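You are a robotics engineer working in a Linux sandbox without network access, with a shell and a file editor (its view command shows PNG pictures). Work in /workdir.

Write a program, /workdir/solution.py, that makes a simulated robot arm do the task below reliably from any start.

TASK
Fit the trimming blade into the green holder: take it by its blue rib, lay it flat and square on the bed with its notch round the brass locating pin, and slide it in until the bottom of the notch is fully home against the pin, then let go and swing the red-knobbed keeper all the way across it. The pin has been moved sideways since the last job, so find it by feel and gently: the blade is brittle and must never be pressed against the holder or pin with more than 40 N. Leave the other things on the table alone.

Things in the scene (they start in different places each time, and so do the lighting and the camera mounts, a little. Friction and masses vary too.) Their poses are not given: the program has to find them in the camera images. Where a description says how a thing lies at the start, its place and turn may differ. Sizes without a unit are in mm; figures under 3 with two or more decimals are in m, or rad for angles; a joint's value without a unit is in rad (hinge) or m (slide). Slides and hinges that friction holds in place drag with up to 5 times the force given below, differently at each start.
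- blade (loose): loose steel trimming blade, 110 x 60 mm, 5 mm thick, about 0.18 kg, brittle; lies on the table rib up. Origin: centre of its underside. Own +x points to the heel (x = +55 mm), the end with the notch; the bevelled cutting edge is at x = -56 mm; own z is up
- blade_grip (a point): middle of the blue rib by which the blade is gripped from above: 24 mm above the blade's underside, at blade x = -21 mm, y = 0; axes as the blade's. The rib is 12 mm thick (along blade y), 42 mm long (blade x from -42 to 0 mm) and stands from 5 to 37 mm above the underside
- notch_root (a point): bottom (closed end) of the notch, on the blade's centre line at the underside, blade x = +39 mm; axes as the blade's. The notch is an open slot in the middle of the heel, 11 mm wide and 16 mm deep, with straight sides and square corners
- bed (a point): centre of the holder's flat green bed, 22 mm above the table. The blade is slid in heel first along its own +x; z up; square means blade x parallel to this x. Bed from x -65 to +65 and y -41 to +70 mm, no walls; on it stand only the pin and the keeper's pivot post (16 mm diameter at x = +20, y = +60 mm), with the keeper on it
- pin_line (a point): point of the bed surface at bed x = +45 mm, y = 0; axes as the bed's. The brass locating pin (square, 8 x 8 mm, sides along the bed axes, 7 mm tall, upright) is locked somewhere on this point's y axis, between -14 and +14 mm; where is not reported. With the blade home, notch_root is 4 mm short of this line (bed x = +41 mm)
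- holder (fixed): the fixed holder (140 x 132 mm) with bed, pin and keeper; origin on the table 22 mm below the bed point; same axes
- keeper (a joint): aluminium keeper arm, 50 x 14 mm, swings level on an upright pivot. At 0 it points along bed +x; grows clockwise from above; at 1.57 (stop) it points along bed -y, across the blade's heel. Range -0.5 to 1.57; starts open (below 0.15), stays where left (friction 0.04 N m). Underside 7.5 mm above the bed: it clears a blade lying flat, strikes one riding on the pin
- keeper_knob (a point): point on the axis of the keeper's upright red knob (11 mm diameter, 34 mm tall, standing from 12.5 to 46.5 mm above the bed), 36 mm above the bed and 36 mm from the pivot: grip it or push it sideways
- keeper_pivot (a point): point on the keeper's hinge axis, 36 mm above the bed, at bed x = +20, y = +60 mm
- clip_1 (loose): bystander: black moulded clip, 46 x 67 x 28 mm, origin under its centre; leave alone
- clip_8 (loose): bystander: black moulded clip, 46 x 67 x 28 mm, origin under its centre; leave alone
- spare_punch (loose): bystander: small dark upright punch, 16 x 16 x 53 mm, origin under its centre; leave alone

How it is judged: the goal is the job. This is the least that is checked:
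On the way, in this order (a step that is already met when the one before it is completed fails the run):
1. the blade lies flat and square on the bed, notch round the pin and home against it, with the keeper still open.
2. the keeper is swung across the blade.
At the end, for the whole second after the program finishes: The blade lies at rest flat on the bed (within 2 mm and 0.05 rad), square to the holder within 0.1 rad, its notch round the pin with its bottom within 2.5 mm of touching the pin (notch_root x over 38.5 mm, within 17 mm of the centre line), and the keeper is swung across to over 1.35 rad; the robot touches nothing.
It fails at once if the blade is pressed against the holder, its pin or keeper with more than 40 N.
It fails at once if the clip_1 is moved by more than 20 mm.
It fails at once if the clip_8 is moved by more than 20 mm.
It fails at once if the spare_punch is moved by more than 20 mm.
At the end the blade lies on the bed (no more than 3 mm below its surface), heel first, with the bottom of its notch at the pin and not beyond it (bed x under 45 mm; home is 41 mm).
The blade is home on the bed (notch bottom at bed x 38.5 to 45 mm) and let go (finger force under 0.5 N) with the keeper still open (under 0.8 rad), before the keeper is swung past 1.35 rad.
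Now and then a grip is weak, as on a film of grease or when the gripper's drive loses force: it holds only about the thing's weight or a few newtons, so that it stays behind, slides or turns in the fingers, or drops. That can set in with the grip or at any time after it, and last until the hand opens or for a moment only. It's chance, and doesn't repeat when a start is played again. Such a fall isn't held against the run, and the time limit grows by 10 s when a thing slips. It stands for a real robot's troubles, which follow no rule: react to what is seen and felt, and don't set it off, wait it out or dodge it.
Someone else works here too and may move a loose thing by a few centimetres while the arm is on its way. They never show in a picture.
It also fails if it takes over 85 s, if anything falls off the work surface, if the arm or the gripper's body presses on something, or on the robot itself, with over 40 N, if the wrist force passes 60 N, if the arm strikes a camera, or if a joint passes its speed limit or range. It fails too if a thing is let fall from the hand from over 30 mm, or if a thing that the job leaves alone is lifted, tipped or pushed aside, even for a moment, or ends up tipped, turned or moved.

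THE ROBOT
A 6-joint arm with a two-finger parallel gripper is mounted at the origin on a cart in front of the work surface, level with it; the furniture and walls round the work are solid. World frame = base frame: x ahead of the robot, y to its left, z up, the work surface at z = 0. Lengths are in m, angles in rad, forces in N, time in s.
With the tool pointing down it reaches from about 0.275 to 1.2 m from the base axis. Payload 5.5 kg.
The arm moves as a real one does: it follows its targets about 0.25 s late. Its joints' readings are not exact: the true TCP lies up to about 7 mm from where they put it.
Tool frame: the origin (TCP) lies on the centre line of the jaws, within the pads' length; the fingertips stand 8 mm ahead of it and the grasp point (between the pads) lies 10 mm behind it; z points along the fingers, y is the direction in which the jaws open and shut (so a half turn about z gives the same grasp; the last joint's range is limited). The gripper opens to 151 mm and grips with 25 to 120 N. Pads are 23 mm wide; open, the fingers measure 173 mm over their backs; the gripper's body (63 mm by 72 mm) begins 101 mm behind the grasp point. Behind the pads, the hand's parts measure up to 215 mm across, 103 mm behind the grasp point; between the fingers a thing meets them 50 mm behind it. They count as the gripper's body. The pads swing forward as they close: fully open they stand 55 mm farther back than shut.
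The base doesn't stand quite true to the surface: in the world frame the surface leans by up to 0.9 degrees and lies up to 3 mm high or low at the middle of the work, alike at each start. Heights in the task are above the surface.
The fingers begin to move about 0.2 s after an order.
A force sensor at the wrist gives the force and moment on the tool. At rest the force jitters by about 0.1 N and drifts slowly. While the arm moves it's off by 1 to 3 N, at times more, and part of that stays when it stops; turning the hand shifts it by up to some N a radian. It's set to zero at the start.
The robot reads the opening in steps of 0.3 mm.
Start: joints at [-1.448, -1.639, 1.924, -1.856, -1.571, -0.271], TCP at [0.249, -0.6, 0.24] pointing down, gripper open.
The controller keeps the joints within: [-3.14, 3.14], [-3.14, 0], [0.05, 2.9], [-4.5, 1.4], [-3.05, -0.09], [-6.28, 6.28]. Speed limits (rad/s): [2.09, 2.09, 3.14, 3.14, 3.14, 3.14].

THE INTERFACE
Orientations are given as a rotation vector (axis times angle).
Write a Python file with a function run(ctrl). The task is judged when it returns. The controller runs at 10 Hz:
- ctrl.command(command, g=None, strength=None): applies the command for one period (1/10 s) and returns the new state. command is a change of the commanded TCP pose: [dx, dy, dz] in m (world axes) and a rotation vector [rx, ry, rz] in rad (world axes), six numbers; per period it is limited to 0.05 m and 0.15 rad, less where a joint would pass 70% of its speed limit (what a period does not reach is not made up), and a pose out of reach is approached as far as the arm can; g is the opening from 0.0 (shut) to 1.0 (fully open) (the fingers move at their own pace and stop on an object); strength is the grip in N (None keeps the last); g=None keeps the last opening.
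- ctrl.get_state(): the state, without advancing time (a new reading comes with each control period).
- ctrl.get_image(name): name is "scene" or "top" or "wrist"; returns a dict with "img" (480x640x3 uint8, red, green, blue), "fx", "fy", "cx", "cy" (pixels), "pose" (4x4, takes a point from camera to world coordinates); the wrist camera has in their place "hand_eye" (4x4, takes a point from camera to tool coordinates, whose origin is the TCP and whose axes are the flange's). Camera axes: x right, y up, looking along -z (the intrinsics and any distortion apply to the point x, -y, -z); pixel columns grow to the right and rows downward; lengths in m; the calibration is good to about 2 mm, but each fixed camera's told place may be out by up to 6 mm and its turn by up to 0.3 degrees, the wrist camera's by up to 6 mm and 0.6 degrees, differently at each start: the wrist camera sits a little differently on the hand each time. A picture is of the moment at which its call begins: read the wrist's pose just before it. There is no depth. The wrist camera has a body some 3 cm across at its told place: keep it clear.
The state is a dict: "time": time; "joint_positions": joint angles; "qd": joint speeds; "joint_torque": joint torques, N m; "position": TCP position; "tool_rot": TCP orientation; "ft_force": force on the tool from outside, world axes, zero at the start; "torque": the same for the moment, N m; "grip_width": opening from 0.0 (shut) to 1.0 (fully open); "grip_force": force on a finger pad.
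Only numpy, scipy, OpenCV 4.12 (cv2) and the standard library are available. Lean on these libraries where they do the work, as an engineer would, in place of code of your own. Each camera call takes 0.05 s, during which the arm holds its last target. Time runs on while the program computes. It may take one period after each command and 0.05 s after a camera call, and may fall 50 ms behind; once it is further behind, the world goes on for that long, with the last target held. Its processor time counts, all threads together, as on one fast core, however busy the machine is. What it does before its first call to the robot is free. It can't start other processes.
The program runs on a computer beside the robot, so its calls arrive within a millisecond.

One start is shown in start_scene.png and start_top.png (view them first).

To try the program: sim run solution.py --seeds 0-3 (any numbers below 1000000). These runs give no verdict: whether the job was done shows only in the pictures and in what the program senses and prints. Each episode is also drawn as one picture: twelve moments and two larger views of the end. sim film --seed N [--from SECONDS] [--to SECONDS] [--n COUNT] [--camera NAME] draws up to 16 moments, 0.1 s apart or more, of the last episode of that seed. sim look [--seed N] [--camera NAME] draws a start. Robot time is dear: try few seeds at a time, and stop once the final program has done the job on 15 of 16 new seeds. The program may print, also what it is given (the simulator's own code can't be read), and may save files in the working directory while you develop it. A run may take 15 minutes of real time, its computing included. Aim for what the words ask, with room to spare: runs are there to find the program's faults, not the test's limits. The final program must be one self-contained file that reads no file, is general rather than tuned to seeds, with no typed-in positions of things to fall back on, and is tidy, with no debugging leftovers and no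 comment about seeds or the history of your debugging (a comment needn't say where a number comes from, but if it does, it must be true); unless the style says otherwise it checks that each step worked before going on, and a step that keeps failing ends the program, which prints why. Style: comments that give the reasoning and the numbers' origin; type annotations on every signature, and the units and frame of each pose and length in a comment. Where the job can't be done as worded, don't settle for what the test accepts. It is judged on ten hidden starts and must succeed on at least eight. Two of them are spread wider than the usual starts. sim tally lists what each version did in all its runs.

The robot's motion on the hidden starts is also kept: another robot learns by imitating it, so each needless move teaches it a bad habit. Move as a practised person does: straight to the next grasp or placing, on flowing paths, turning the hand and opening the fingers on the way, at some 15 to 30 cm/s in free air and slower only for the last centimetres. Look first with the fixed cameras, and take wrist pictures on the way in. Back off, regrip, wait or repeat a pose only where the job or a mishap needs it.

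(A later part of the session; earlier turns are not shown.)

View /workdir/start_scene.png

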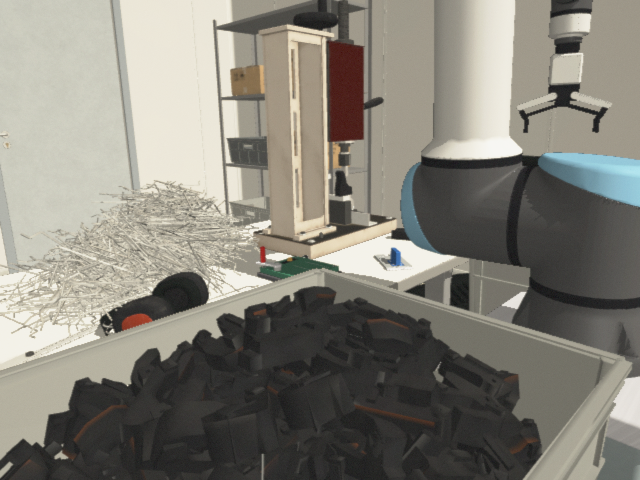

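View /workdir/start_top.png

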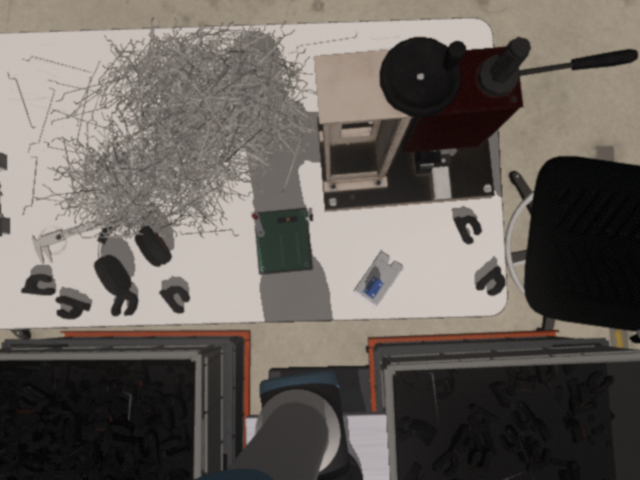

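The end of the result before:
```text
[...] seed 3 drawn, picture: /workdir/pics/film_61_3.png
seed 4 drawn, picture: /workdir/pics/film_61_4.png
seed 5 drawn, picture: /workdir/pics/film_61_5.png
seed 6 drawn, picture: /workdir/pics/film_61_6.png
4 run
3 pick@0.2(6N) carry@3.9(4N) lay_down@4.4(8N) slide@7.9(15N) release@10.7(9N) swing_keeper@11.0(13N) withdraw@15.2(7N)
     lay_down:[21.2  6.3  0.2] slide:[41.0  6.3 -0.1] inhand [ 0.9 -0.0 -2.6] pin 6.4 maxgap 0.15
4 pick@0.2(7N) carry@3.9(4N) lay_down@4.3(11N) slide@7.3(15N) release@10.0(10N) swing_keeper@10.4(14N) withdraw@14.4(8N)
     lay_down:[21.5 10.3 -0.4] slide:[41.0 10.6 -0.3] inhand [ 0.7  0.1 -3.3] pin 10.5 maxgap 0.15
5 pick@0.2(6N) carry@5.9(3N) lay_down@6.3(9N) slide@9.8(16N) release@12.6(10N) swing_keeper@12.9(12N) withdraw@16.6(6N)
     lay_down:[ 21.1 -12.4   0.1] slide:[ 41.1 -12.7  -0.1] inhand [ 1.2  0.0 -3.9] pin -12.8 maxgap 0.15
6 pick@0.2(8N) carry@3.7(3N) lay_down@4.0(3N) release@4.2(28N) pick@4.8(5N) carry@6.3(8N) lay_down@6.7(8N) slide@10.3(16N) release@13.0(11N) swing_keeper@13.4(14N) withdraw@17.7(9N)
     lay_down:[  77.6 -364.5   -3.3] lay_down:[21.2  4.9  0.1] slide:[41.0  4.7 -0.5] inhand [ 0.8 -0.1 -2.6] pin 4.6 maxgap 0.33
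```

```bash
cd /workdir; python3 dev/show.py 6 3.2 6.5 | cut -c1-330; python3 dev/show.py 5 0 10.5 | cut -c1-230
```

View /workdir/m.png

```text
3.29 pick               [ 492.6 -156.2   25.8] -74 lead [ 0.1 -0.0 -1.8] F [ 0.1 -0.2 -0.2] w34.1 0N n [  77.0 -364.6  -20.0] p-0.0 None -0.43
3.39 pick               [ 492.7 -156.2   24.8] -74 lead [ 0.0 -0.0 -0.8] F [ 0.3 -0.2 -0.0] w34.1 0N n [  77.1 -364.6  -21.0] p-0.0 None -0.43
3.49 pick               [ 492.7 -156.2   24.4] -74 lead [ 0.0 -0.0 -0.4] F [ 0.2 -0.2 -0.1] w19.6 0N n [  77.1 -364.6  -21.4] p-0.0 None -0.43
3.59 pick               [ 493.2 -156.5   24.6] -74 lead [-0.4  0.2 -0.6] F [-1.1  1.1  7.4] w9.8 40N n [  77.6 -364.8  -21.2] p-0.0 None -0.43
  IMG6  | blade [  17.3 -171.1    0.9] [-73.3  -0.0   0.0] q0.87
3.74 carry              [ 493.0 -156.4   24.7] -74 lead [ 0.1 -0.1  9.8] F [ 0.3 -0.5 -2.2] w9.8 39N n [  77.6 -365.1  -21.0] p-0.0 None -0.43
3.84 carry              [ 492.6 -156.1   27.8] -74 lead [ 0.6 -0.4 26.7] F [-0.1 -0.6 -2.7] w11.5 8N n [  77.1 -364.7  -17.9] p-0.0 None -0.43
  IMG7  | blade [  16.6 -170.0    0.3] [-73.7   1.7  -0.0] q0.95 | blade [  16.4 -169.3    2.4] [-73.4  11.6   0.1] q0.82 | blade [  12.3 -157.6   16.8] [-72.8  29.9   0.4] q0.47
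3.99 carry/lay_down     [ 493.2 -156.6   41.3] -74 lead [-0.0  0.1 12.9] F [-0.8  0.7  3.0] w11.5 6N n [  77.4 -364.4   -9.4] p1.7 None -0.43
4.09 carry/lay_down     [ 493.4 -156.7   47.4] -74 lead [-0.2  0.1 -2.2] F [-0.3 -0.1  3.0] w11.2 6N n [  77.6 -364.5   -3.3] p1.7 None -0.43
4.19 release            [ 493.5 -156.7   48.2] -74 lead [-0.3  0.2 -3.1] F [0.4 0.9 3.0] w0.0 0N n [  77.7 -364.6   -2.4] p1.7 None -0.43
4.29 release            [ 494.0 -157.0   47.8] -74 lead [-0.8  0.5 -2.7] F [-4.3  4.7 27.5] w0.0 12N n [  78.3 -364.8   -2.8] p1.7 None -0.43
4.39 release            [ 494.5 -157.3   47.3] -74 lead [-1.3  0.8 -2.2] F [ 1.8  1.7 15.0] w14.2 6N n [  78.9 -365.1   -3.2] p1.7 None -0.43
4.49 release            [ 494.1 -157.1   46.5] -74 lead [-0.9  0.6 -1.3] F [2.1 0.8 7.0] w30.5 2N n [  78.4 -364.9   -4.1] p1.7 None -0.43
  IMG8  | blade [  18.1 -171.7   22.0] [-73.2   0.0  -0.0] q0.12 | blade [  17.0 -170.0    0.1] [-72.5   0.0  -0.0] q0.26 | blade [  11.4 -174.7   21.9] [-73.6  -0.0   0.0] q0.35 | blade [   7.7 -173.1    0.0] [-73.7   0.0   0.0] q0.91 | blade [   7.7 -172.8    0.2] [-73.9   1.6   1.0] q0.96 | blade [   7.7 -172.8    0.3] [-73.9
4.83 pick               [ 493.8 -156.8   46.1] -74 lead [-0.6  0.3  9.5] F [-0.4 -0.2 -1.4] w34.1 2N n [  78.1 -364.7   -4.5] p1.7 None -0.43
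4.92 pick               [ 492.8 -156.6   48.8] -74 lead [-8.3 -2.0 14.8] F [-1.1 -0.0 -5.0] w34.1 0N n [  77.0 -364.5   -1.9] p1.7 None -0.43
  IMG9  | pads [ 0.1  1.6 -5.5] q0.55 | blade [   5.5 -173.2    0.3] [-73.7   0.0   0.0] q0.94
5.08 pick               [ 489.0 -157.7   56.6] -74 lead [-7.7 -1.3  4.3] F [-1.8 -0.5 -3.8] w34.1 0N n [  73.3 -365.7    6.0] p1.7 None -0.43
5.17 pick               [ 486.1 -158.4   58.9] -74 lead [ -4.8  -0.6 -11.1] F [-2.0 -0.6 -3.5] w34.1 0N n [  70.5 -366.6    8.3] p1.7 None -0.43
5.28 pick               [ 484.0 -158.9   55.7] -74 lead [ -2.8  -0.2 -22.9] F [-2.0 -0.1 -3.9] w34.1 0N n [  68.4 -367.3    5.1] p1.7 None -0.43
  IMG10  | pads [ 0.2  1.6 -5.5] q0.58 | blade [   5.4 -173.4    0.3] [-74.0   0.0   0.0] q0.96
5.42 pick               [ 482.3 -159.0   43.4] -74 lead [ -1.0  -0.1 -18.8] F [-1.9 -0.5 -4.1] w34.1 0N n [  66.6 -367.7   -7.2] p1.7 None -0.43
5.53 pick               [ 481.8 -159.1   35.7] -74 lead [ -0.5  -0.1 -11.7] F [-2.0 -0.0 -3.4] w34.1 0N n [  66.0 -367.8  -14.9] p1.7 None -0.43
5.62 pick               [ 481.4 -159.1   30.2] -74 lead [-0.2 -0.1 -6.2] F [-1.9 -0.2 -4.0] w34.1 0N n [  65.6 -367.9  -20.4] p1.7 None -0.43
5.72 pick               [ 481.3 -159.1   27.1] -74 lead [-0.1 -0.1 -3.0] F [-2.1  0.2 -4.0] w34.1 0N n [  65.4 -368.0  -23.6] p1.7 None -0.43
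5.83 pick               [ 481.3 -159.1   25.5] -74 lead [-0.0 -0.0 -1.4] F [-2.7 -0.3 -4.3] w34.1 0N n [  65.4 -368.1  -25.2] p1.7 None -0.43
5.92 pick               [ 481.3 -159.1   24.7] -74 lead [-0.0 -0.0 -0.7] F [-2.2 -0.1 -4.1] w34.1 0N n [  65.4 -368.1  -25.9] p1.7 None -0.43
6.03 pick               [ 481.3 -159.1   24.4] -74 lead [-0.0 -0.0 -0.3] F [-2.2 -0.3 -4.4] w19.6 0N n [  65.4 -368.1  -26.3] p1.7 None -0.43
6.12 pick               [ 481.6 -159.4   24.6] -74 lead [-0.4  0.3 -0.5] F [-3.6  1.3  2.5] w9.8 40N n [  65.8 -368.4  -26.0] p1.7 None -0.43
  IMG11  | blade [   5.7 -174.1    0.7] [-73.8  -0.0   0.0] q0.93
6.28 carry              [ 481.5 -159.3   24.8] -74 lead [ 0.1 -0.1  9.8] F [-2.0 -0.4 -5.6] w9.8 40N n [  65.9 -369.0  -21.1] p0.0 None -0.43
6.38 carry              [ 481.1 -159.0   27.8] -74 lead [ 0.6 -0.4 26.7] F [-2.8  0.2 -7.3] w9.8 40N n [  65.4 -368.6  -18.1] p0.0 None -0.43
6.47 carry              [ 481.3 -159.1   37.3] -74 lead [ 0.4 -0.3 37.3] F [-2.5  0.0 -7.5] w9.8 40N n [  65.6 -368.7   -8.7] p0.0 None -0.43
  IMG0  | bed [-32.2 156.5  22.0] [-7.4 -0.0 -0.0] q0.93 | blade [  75.1 -125.5   -0.0] [-106.3    0.0   -0.0] q0.72
0.24 pick               [ 249.6 -600.0  240.0] -67 lead [5.3 8.4 0.0] F [-0.2 -1.2  0.1] w150.9 0N n [ -71.5 -820.7  198.8] p-0.0 None 0.05
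0.34 pick               [ 251.5 -596.9  240.0] -68 lead [14.4 22.7  0.0] F [-0.7 -1.2 -0.0] w150.9 0N n [ -70.2 -817.6  198.8] p-0.0 None 0.05
0.44 pick               [ 256.9 -588.6  240.0] -68 lead [22.6 35.9  0.0] F [-1.1 -1.0  1.0] w141.1 0N n [ -66.5 -808.9  198.7] p-0.0 None 0.05
0.54 pick               [ 265.9 -574.9  240.0] -69 lead [27.2 43.6  0.0] F [-0.4 -1.1 -0.5] w127.1 0N n [ -60.2 -794.6  198.5] p-0.0 None 0.05
0.64 pick               [ 277.3 -557.5  240.2] -71 lead [29.5 47.7 -0.2] F [ 0.1 -0.9 -0.3] w109.8 0N n [ -52.4 -776.5  198.6] p-0.0 None 0.05
0.74 pick               [ 289.9 -538.0  240.2] -72 lead [30.5 49.8 -1.2] F [-0.6 -0.8 -0.2] w89.7 0N n [ -43.7 -756.2  198.4] p-0.0 None 0.05
0.84 pick               [ 303.1 -517.6  239.8] -74 lead [30.9 50.8 -8.3] F [ 0.7  0.3 -1.0] w72.6 0N n [ -34.6 -734.9  197.8] p-0.0 None 0.05
0.94 pick               [ 316.6 -496.6  237.1] -76 lead [ 31.0  51.4 -13.3] F [-0.1  0.4  0.4] w56.7 0N n [ -25.4 -713.0  194.9] p-0.0 None 0.05
1.04 pick               [ 330.1 -475.4  232.1] -77 lead [ 31.1  51.6 -16.1] F [-1.1  0.6  1.1] w40.5 0N n [ -16.2 -690.7  189.6] p-0.0 None 0.05
1.14 pick               [ 343.7 -454.0  225.7] -79 lead [ 31.1  51.7 -17.4] F [-0.9  0.4  2.6] w34.1 0N n [  -7.0 -668.3  183.0] p-0.0 None 0.05
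1.24 pick               [ 357.3 -432.6  218.5] -81 lead [ 31.1  51.8 -18.1] F [-2.1  0.1  0.4] w34.1 0N n [   2.2 -645.9  175.6] p-0.0 None 0.05
1.34 pick               [ 371.0 -411.1  211.0] -82 lead [ 31.1  51.8 -18.4] F [-0.8  0.4 -0.9] w34.1 0N n [  11.4 -623.3  167.9] p-0.0 None 0.05
1.44 pick               [ 384.6 -389.7  203.4] -84 lead [ 31.1  51.9 -18.5] F [ 1.1 -0.9 -0.0] w34.1 0N n [  20.6 -600.8  160.0] p-0.0 None 0.05
1.54 pick               [ 398.2 -368.3  195.6] -86 lead [ 31.1  51.9 -18.6] F [ 1.2 -0.6 -0.9] w34.1 0N n [  29.7 -578.1  152.0] p-0.0 None 0.05
1.64 pick               [ 411.8 -346.8  187.8] -88 lead [ 31.1  52.0 -18.6] F [ 0.7  1.4 -0.7] w34.1 0N n [  38.9 -555.5  144.0] p-0.0 None 0.05
1.74 pick               [ 425.4 -325.4  180.0] -89 lead [ 31.1  52.0 -18.6] F [-0.6 -0.4  1.3] w34.1 0N n [  48.0 -532.8  136.0] p-0.0 None 0.05
1.84 pick               [ 439.1 -304.0  172.2] -91 lead [ 31.1  52.1 -18.6] F [ 0.8 -0.0 -0.8] w34.1 0N n [  57.1 -510.0  127.9] p-0.0 None 0.05
  IMG1  | pads [4.7 1.6 0.6] q0.50 | blade [  75.1 -125.5   -0.0] [-106.3    0.0   -0.0] q0.00
1.99 pick               [ 457.6 -274.1  161.3] -93 lead [ 26.1  43.7 -15.5] F [ 0.6 -0.2  1.4] w34.1 0N n [  69.5 -478.3  116.7] p-0.0 None 0.05
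2.09 pick               [ 468.9 -256.2  154.9] -95 lead [ 28.5  47.3 -16.8] F [ 1.5 -0.1  1.6] w34.1 0N n [  77.0 -459.2  110.1] p-0.0 None 0.05
2.19 pick               [ 481.2 -237.1  148.0] -96 lead [ 29.9  49.7 -17.8] F [ 0.1 -0.2  0.2] w34.1 0N n [  85.2 -438.8  103.0] p-0.0 None 0.05
  IMG2  | pads [4.5 1.6 1.1] q0.56 | blade [  75.1 -125.5   -0.0] [-106.3    0.0   -0.0] q0.00 | blade [ 77.8 -66.7   0.0] [134.5  -0.0  -0.0] q0.53
2.34 pick               [ 498.6 -209.0  138.0] -99 lead [22.0 37.3 -7.7] F [-0.5  0.2 -0.3] w34.1 0N n [  96.7 -408.8   92.6] p-0.0 None 0.05
2.44 pick               [ 508.1 -193.4  134.1] -101 lead [18.1 31.3 -3.9] F [ 0.2 -1.2  0.1] w34.1 0N n [ 101.9 -392.0   88.6] p-0.0 None 0.05
2.54 pick               [ 516.0 -180.0  132.1] -105 lead [13.1 23.8 -1.9] F [ 1.4  0.2 -0.2] w34.1 0N n [ 104.4 -377.4   86.5] p-0.0 None 0.05
2.64 pick               [ 522.0 -169.4  131.1] -110 lead [10.0 19.1 -0.9] F [0.9 1.2 0.7] w34.1 0N n [ 103.8 -365.1   85.4] p-0.0 None 0.05
2.74 pick               [ 526.6 -160.9  130.6] -117 lead [ 8.4 16.6 -0.4] F [0.9 0.8 0.1] w34.1 0N n [ 101.2 -354.4   84.8] p-0.0 None 0.05
2.84 pick               [ 530.3 -153.8  130.4] -124 lead [ 7.6 15.3 -0.2] F [ 0.7 -1.0 -0.2] w34.1 0N n [  97.6 -344.0   84.5] p-0.0 None 0.05
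2.94 pick               [ 533.6 -147.2  130.3] -132 lead [ 7.3 14.7 -0.1] F [ 2.0 -1.0 -0.5] w34.1 0N n [  93.8 -333.4   84.4] p-0.0 None 0.05
3.04 pick               [ 536.7 -141.0  130.3] -140 lead [ 7.1 14.4 -0.0] F [ 0.9 -0.6 -0.5] w34.1 0N n [  90.3 -322.3   84.3] p-0.0 None 0.05
3.14 pick               [ 539.7 -135.0  130.2] -148 lead [ 7.0 14.3 -0.0] F [ 0.0 -2.2  0.3] w34.1 0N n [  87.3 -310.4   84.2] p-0.0 None 0.05
  IMG3  | pads [4.6 1.6 0.8] q0.56 | blade [ 79.3 -66.7  -0.0] [133.8  -0.0   0.0] q0.15 | blade [  80.7 -129.2    0.2] [-105.8    0.0    0.0] q0.91
3.29 pick               [ 543.8 -126.8  130.2] -159 lead [ 5.8 10.9  0.0] F [-0.3 -0.5  2.5] w34.1 0N n [  84.6 -293.3   84.1] p-0.0 None 0.05
3.39 pick               [ 546.2 -122.2  130.2] -164 lead [ 5.9  9.9 -0.0] F [ 0.7 -0.5  0.2] w34.1 0N n [  84.2 -283.8   84.0] p-0.0 None 0.05
3.49 pick               [ 548.7 -118.0  130.2] -168 lead [ 5.7  8.0 -0.0] F [-0.7 -1.0 -0.5] w34.1 0N n [  84.8 -275.9   84.0] p-0.0 None 0.05
3.59 pick               [ 551.1 -114.5  130.2] -170 lead [ 5.0  5.3 -0.0] F [-0.1 -0.1 -0.1] w34.1 0N n [  86.2 -270.7   83.9] p-0.0 None 0.05
3.69 pick               [ 553.2 -112.1  130.2] -169 lead [4.1 2.1 0.0] F [0.9 0.5 0.0] w34.1 0N n [  88.4 -269.1   83.9] p-0.0 None 0.05
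3.79 pick               [ 555.0 -110.9  130.2] -165 lead [3.5 0.1 0.0] F [ 1.2 -1.2 -0.4] w34.1 0N n [  91.3 -271.2   83.9] p-0.0 None 0.05
  IMG4  | pads [ 5.0  1.7 -0.4] q0.56 | blade [  80.9 -128.5    0.3] [-105.6    0.0    0.0] q0.95
3.94 pick               [ 557.1 -110.7  130.3] -156 lead [ 2.6 -0.8 -0.0] F [-0.2 -0.5  0.6] w34.1 0N n [  97.0 -277.8   83.9] p-0.0 None 0.05
4.04 pick               [ 558.2 -110.9  130.2] -150 lead [ 2.7 -1.2 -2.1] F [ 2.1 -1.3  1.7] w34.1 0N n [ 101.4 -282.7   83.8] p-0.0 None 0.05
4.14 pick               [ 559.4 -111.4  129.4] -143 lead [ 2.7 -1.3 -8.8] F [-0.6 -0.5 -0.1] w34.1 0N n [ 107.0 -288.0   83.0] p-0.0 None 0.05
  IMG5  | pads [ 4.9  1.6 -0.0] q0.55 | blade [  80.9 -128.7    0.4] [-105.6    0.0    0.0] q0.96
4.29 pick               [ 561.0 -112.2  124.8] -132 lead [  2.3  -1.3 -11.9] F [ 0.1 -0.5  1.2] w34.1 0N n [ 116.2 -295.0   78.4] p-0.0 None 0.05
4.39 pick               [ 562.0 -112.7  120.2] -126 lead [  2.1  -1.3 -15.0] F [ 1.2 -0.2  1.4] w34.1 0N n [ 122.6 -298.7   73.9] p-0.0 None 0.05
4.49 pick               [ 563.0 -113.3  114.2] -119 lead [  1.7  -1.0 -19.8] F [-0.2  0.4  1.0] w34.1 0N n [ 129.0 -301.8   67.8] p-0.0 None 0.05
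  IMG6  | pads [4.8 1.6 0.2] q0.54 | blade [  81.0 -129.0    0.5] [-105.5    0.0    0.0] q0.95
4.64 pick               [ 564.1 -114.0  102.7] -112 lead [  0.9  -0.8 -28.3] F [1.5 1.0 0.4] w34.1 0N n [ 136.8 -304.6   56.4] p-0.0 None 0.05
4.74 pick               [ 564.8 -114.4   92.0] -109 lead [  0.1  -0.3 -37.6] F [0.4 1.5 2.2] w34.1 0N n [ 140.4 -305.7   45.6] p-0.0 None 0.05
4.84 pick               [ 565.3 -114.8   77.2] -107 lead [ -0.3   0.1 -39.9] F [-1.1  0.8  0.1] w34.1 0N n [ 142.4 -306.5   30.8] p-0.0 None 0.05
  IMG7  | pads [4.1 1.6 2.2] q0.56 | blade [  80.9 -129.2    0.6] [-105.6   -0.0    0.0] q0.97
4.99 pick               [ 565.2 -114.9   54.2] -106 lead [ -0.4  -0.0 -27.0] F [-0.9 -0.0 -1.0] w34.1 0N n [ 143.4 -306.9    7.9] p-0.0 None 0.05
5.09 pick               [ 565.2 -114.9   42.6] -106 lead [ -0.3   0.0 -17.7] F [ 0.2  1.0 -0.7] w34.1 0N n [ 143.6 -307.1   -3.7] p-0.0 None 0.05
5.19 pick               [ 564.9 -114.9   34.4] -106 lead [-0.1 -0.0 -9.5] F [ 1.0 -0.0 -0.3] w34.1 0N n [ 143.5 -307.2  -12.0] p-0.0 None 0.05
  IMG8  | pads [4.3 1.6 1.6] q0.54 | blade [  81.3 -129.4    0.3] [-105.6    0.0    0.0] q0.96
5.34 pick               [ 564.8 -114.9   28.1] -106 lead [ 0.5 -0.3 -3.4] F [ 0.6  0.4 -0.9] w34.1 0N n [ 143.4 -307.2  -18.2] p-0.0 None 0.05
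5.44 pick               [ 564.9 -114.9   26.3] -106 lead [ 0.3 -0.2 -1.7] F [ 0.5 -0.1 -0.7] w34.1 0N n [ 143.6 -307.3  -20.0] p-0.0 None 0.05
5.54 pick               [ 565.1 -115.0   25.5] -106 lead [ 0.2 -0.1 -0.8] F [ 0.9 -0.4 -0.4] w34.1 0N n [ 143.8 -307.4  -20.9] p-0.0 None 0.05
5.64 pick               [ 565.2 -115.1   25.0] -106 lead [ 0.1 -0.1 -0.4] F [ 0.6 -0.6 -0.4] w19.6 0N n [ 143.8 -307.4  -21.3] p-0.0 None 0.05
5.74 pick               [ 565.7 -115.3   25.2] -106 lead [-0.4  0.2 -0.6] F [-0.3  0.3  6.3] w9.8 40N n [ 144.4 -307.6  -21.1] p-0.0 None 0.05
  IMG9  | blade [  81.4 -129.5    0.4] [-105.6   -0.0    0.0] q0.94
5.89 carry              [ 565.6 -115.3   25.4] -106 lead [ 0.1 -0.0  9.8] F [ 1.1 -0.9 -2.0] w9.8 40N n [ 143.9 -307.6  -21.4] p0.0 None 0.05
5.99 carry              [ 565.0 -115.0   28.4] -106 lead [ 0.7 -0.3 26.8] F [ 0.4 -0.3 -3.0] w9.8 40N n [ 143.3 -307.3  -18.4] p0.0 None 0.05
6.09 carry              [ 565.2 -115.1   37.8] -106 lead [ 0.5 -0.2 37.4] F [ 0.5 -0.0 -3.3] w9.8 40N n [ 143.5 -307.3   -9.0] p0.0 None 0.05
6.19 carry              [ 565.6 -115.3   52.1] -106 lead [ 0.1 -0.0 38.5] F [ 0.3 -1.4 -2.9] w9.8 40N n [ 144.0 -307.3    5.3] p0.0 None 0.05
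  IMG10  | blade [  81.5 -129.1   25.9] [-105.7    0.0   -0.0] q0.96
6.34 carry/lay_down     [ 566.0 -115.3   74.1] -105 lead [-4.0  6.3 26.6] F [0.7 0.5 0.9] w9.8 40N n [ 144.5 -306.9   25.9] p0.0 None 0.05
6.44 carry/lay_down     [ 564.6 -113.0   85.3] -105 lead [-10.0  16.8  17.5] F [1.2 1.2 0.6] w9.8 40N n [ 143.7 -304.9   37.1] p0.0 None 0.05
  IMG11  | blade [  80.9 -126.7   59.2] [-104.8   -0.0    0.1] q0.95
6.59 carry/lay_down     [ 559.3 -104.0   96.2] -101 lead [-13.9  23.5   6.6] F [0.3 1.0 1.3] w9.8 40N n [ 140.4 -296.9   48.0] p0.0 None 0.05
6.69 carry/lay_down     [554.0 -94.9  99.6] -98 lead [-17.8  30.1   3.2] F [-0.1  1.8  2.2] w9.8 40N n [ 137.2 -288.6   51.4] p0.0 None 0.05
6.79 carry/lay_down     [547.0 -82.7 101.3] -93 lead [-19.9  33.7   1.5] F [-0.6 -0.4  0.3] w9.8 40N n [ 132.8 -277.3   52.9] p0.0 None 0.05
  IMG12  | blade [ 66.1 -96.7  75.0] [-93.5  -0.0   0.0] q0.93
6.94 carry/lay_down     [535.7 -63.2 102.4] -86 lead [-17.8  29.9   0.4] F [ 0.1  2.2 -0.7] w9.8 40N n [ 125.9 -258.6   53.9] p0.0 None 0.05
7.04 carry/lay_down     [528.4 -50.7 102.5] -81 lead [-19.6  33.2   0.2] F [1.5 1.5 1.0] w9.8 40N n [ 121.3 -246.1   54.0] p0.0 None 0.05
7.14 carry/lay_down     [520.5 -36.9 102.7] -76 lead [-20.8  35.1   0.1] F [-1.0  0.5  0.5] w9.8 40N n [ 116.3 -231.9   54.1] p0.0 None 0.05
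  IMG13  | blade [ 44.0 -50.5  76.2] [-76.5  -0.0   0.0] q0.96
7.29 carry/lay_down     [508.6 -16.4 102.8] -69 lead [-18.1  30.4  -0.1] F [0.0 0.4 1.0] w9.8 40N n [ 108.4 -210.1   54.1] p0.0 None 0.05
7.39 carry/lay_down     [501.2  -3.6 102.7] -64 lead [-19.8  33.4  -0.1] F [ 2.0 -1.5  0.8] w9.8 40N n [ 103.2 -196.1   54.0] p0.0 None 0.05
7.49 carry/lay_down     [493.1  10.3 102.7] -59 lead [-21.0  35.2  -0.1] F [2.0 1.4 0.9] w9.8 40N n [  97.4 -180.5   53.9] p0.0 None 0.05
  IMG14  | blade [20.6 -1.5 75.0] [-58.7   0.0   0.0] q0.92
7.64 carry/lay_down     [481.1  30.8 102.7] -51 lead [-18.1  30.4   0.9] F [0.2 0.6 0.4] w9.8 40N n [  87.9 -156.7   52.8] p0.0 None 0.05
7.74 carry/lay_down     [473.8  43.6 102.9] -46 lead [-19.8  33.4   0.7] F [0.2 1.2 0.1] w9.8 40N n [  82.0 -141.6   53.0] p0.0 None 0.05
7.84 carry/lay_down     [465.7  57.6 103.2] -41 lead [-20.9  35.2   0.4] F [-0.5 -0.3  0.2] w9.8 40N n [  75.1 -124.9   53.2] p0.0 None 0.05
  IMG15  | blade [-3.1 48.5 75.8] [-41.2   0.0  -0.0] q0.94 | bed [-31.9 157.7  18.9] [-7.7 -0.0  0.0] q0.23 | bed [-28.9 156.8  20.5] [-7.8 -0.0 -0.0] q0.81
7.99 carry/lay_down     [453.9  78.1 103.4] -33 lead [-17.3  30.7  -0.4] F [0.9 1.1 0.2] w9.8 40N n [  61.8 -100.3   55.3] p0.0 None 0.04
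8.09 carry/lay_down     [446.7  91.0 103.3] -28 lead [-18.5  34.0  -0.3] F [0.9 0.4 1.2] w9.8 40N n [ 54.8 -84.3  55.1] p0.0 None 0.04
8.19 carry/lay_down     [439.3 105.0 103.1] -23 lead [-17.2  31.9  -0.1] F [0.7 1.5 0.2] w9.8 40N n [ 47.1 -66.9  54.8] p0.0 None 0.04
  IMG16  | blade [-27.3  99.7  75.1] [-23.1   0.0  -0.0] q0.96 | bed [-29.3 156.8  19.3] [-7.6 -0.0 -0.0] q0.78
8.34 carry/lay_down     [429.3 123.7 102.9] -16 lead [-11.1  21.6   0.3] F [-0.5  2.5  0.7] w9.8 40N n [ 36.1 -43.3  55.5] p0.0 -12.8 0.04
8.44 carry/lay_down     [424.6 133.0 102.7] -13 lead [-7.8 15.5 -9.7] F [-0.4  1.8  1.2] w9.8 40N n [ 30.6 -31.6  55.2] p0.0 -12.8 0.04
8.54 carry/lay_down     [421.3 140.0  99.1] -11 lead [ -4.5   8.6 -26.2] F [-0.2  2.6  2.2] w9.8 40N n [ 26.6 -23.0  51.6] p0.0 -12.8 0.04
  IMG17  | blade [-44.6 137.8  70.1] [-10.6  -0.0   0.0] q0.98 | bed [-29.4 156.4  20.3] [-7.7 -0.0 -0.0] q0.81
8.69 carry/lay_down     [418.4 145.5  85.2] -9 lead [ -1.5   2.5 -26.8] F [0.6 0.6 0.0] w9.8 40N n [ 22.8 -15.7  35.9] p0.0 -12.7 0.05
8.79 carry/lay_down     [417.8 146.9  74.5] -8 lead [ -0.8   1.1 -23.7] F [1.0 1.5 1.2] w9.8 40N n [ 22.0 -13.9  25.2] p0.0 -12.7 0.05
8.89 carry/lay_down     [417.4 147.6  64.5] -8 lead [ -0.4   0.5 -13.9] F [0.1 1.3 0.7] w9.8 40N n [ 21.5 -13.2  15.1] p0.0 -12.7 0.05
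  IMG18  | blade [-48.6 145.8  35.2] [-8.0  0.0 -0.0] q0.99 | bed [-29.3 156.5  20.0] [-7.6 -0.0 -0.0] q0.80
9.04 carry/lay_down     [416.8 147.9  55.4] -8 lead [ 0.4  0.2 -4.9] F [-0.6  1.5  0.5] w9.8 40N n [ 20.7 -13.0   6.1] p0.0 -12.6 0.05
9.14 carry/lay_down     [416.8 148.0  52.8] -8 lead [ 0.3  0.1 -2.3] F [-0.1  1.4  1.2] w9.8 40N n [ 20.7 -12.9   3.5] p0.0 -12.6 0.05
9.24 carry/lay_down     [416.9 148.1  51.4] -8 lead [ 0.3  0.0 -1.0] F [-0.1  1.2  1.4] w9.8 40N n [ 20.7 -12.7   2.2] p0.0 -12.6 0.05
  IMG19  | blade [-49.3 146.5  21.4] [-7.8  0.0  0.0] q1.00 | bed [-29.2 156.4  20.1] [-7.6 -0.0 -0.0] q0.79
9.39 carry/lay_down     [416.9 148.1  50.6] -8 lead [ 0.2  0.0 -0.5] F [ 0.1 -0.1 -0.1] w9.8 40N n [ 20.5 -12.5   0.5] p0.0 -12.6 0.04
9.49 carry/lay_down     [417.0 148.2  50.4] -8 lead [ 0.2 -0.0 -0.6] F [-0.1 -0.3  1.2] w9.8 40N n [ 20.5 -12.5   0.3] p0.0 -12.6 0.04
9.59 carry/lay_down     [417.2 148.1  50.2] -8 lead [-0.0  0.0 -0.8] F [-0.9 -0.4  5.8] w9.8 41N n [ 20.8 -12.5   0.2] p0.0 -12.6 0.04
9.69 carry/lay_down     [417.5 148.1  50.2] -8 lead [-0.3  0.0 -0.2] F [-1.2 -0.2  9.2] w9.8 41N n [ 21.1 -12.4   0.1] p0.0 -12.6 0.04
  IMG20  | blade [-48.6 146.6  20.3] [-7.7 -0.0  0.0] q1.00 | bed [-29.3 156.4  19.9] [-7.7 -0.0 -0.0] q0.80
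9.84 slide_home/slide   [417.6 148.1  50.2] -8 lead [ 0.5 -0.2 -0.1] F [-1.5 -0.1  8.0] w9.8 41N n [ 21.2 -12.4   0.4] p0.0 -12.6 0.04
9.94 slide_home/slide   [417.8 148.1  50.2] -8 lead [ 1.2 -0.3 -0.1] F [-1.1 -0.1  6.3] w9.8 41N n [ 21.4 -12.4   0.4] p0.0 -12.6 0.04
10.04 slide_home/slide   [418.3 148.0  50.3] -8 lead [ 1.5 -0.3 -0.0] F [-0.8 -0.1  5.3] w9.8 41N n [ 21.9 -12.4   0.4] p0.0 -12.6 0.04
10.14 slide_home/slide   [418.9 147.8  50.3] -8 lead [ 1.6 -0.3  0.0] F [-0.3  0.1  3.7] w9.8 41N n [ 22.5 -12.5   0.4] p0.0 -12.6 0.04
10.24 slide_home/slide   [419.6 147.7  50.3] -8 lead [ 1.4 -0.3  0.0] F [-0.4 -0.2  2.7] w9.8 40N n [ 23.2 -12.5   0.4] p0.0 -12.6 0.04
10.34 slide_home/slide   [420.1 147.6  50.3] -8 lead [ 1.0 -0.2  0.0] F [-0.2 -0.1  2.5] w9.8 40N n [ 23.8 -12.5   0.4] p0.0 -12.6 0.04
  IMG21  | blade [-45.9 146.1  20.6] [-7.8  0.0  0.0] q0.99 | bed [-29.3 156.5  20.0] [-7.7 -0.0 -0.0] q0.77
10.49 slide_home/slide   [420.7 147.5  50.3] -8 lead [ 0.6 -0.1  0.0] F [-0.4  0.2  1.7] w9.8 40N n [ 24.5 -12.6   0.6] p0.0 -12.6 0.04
```

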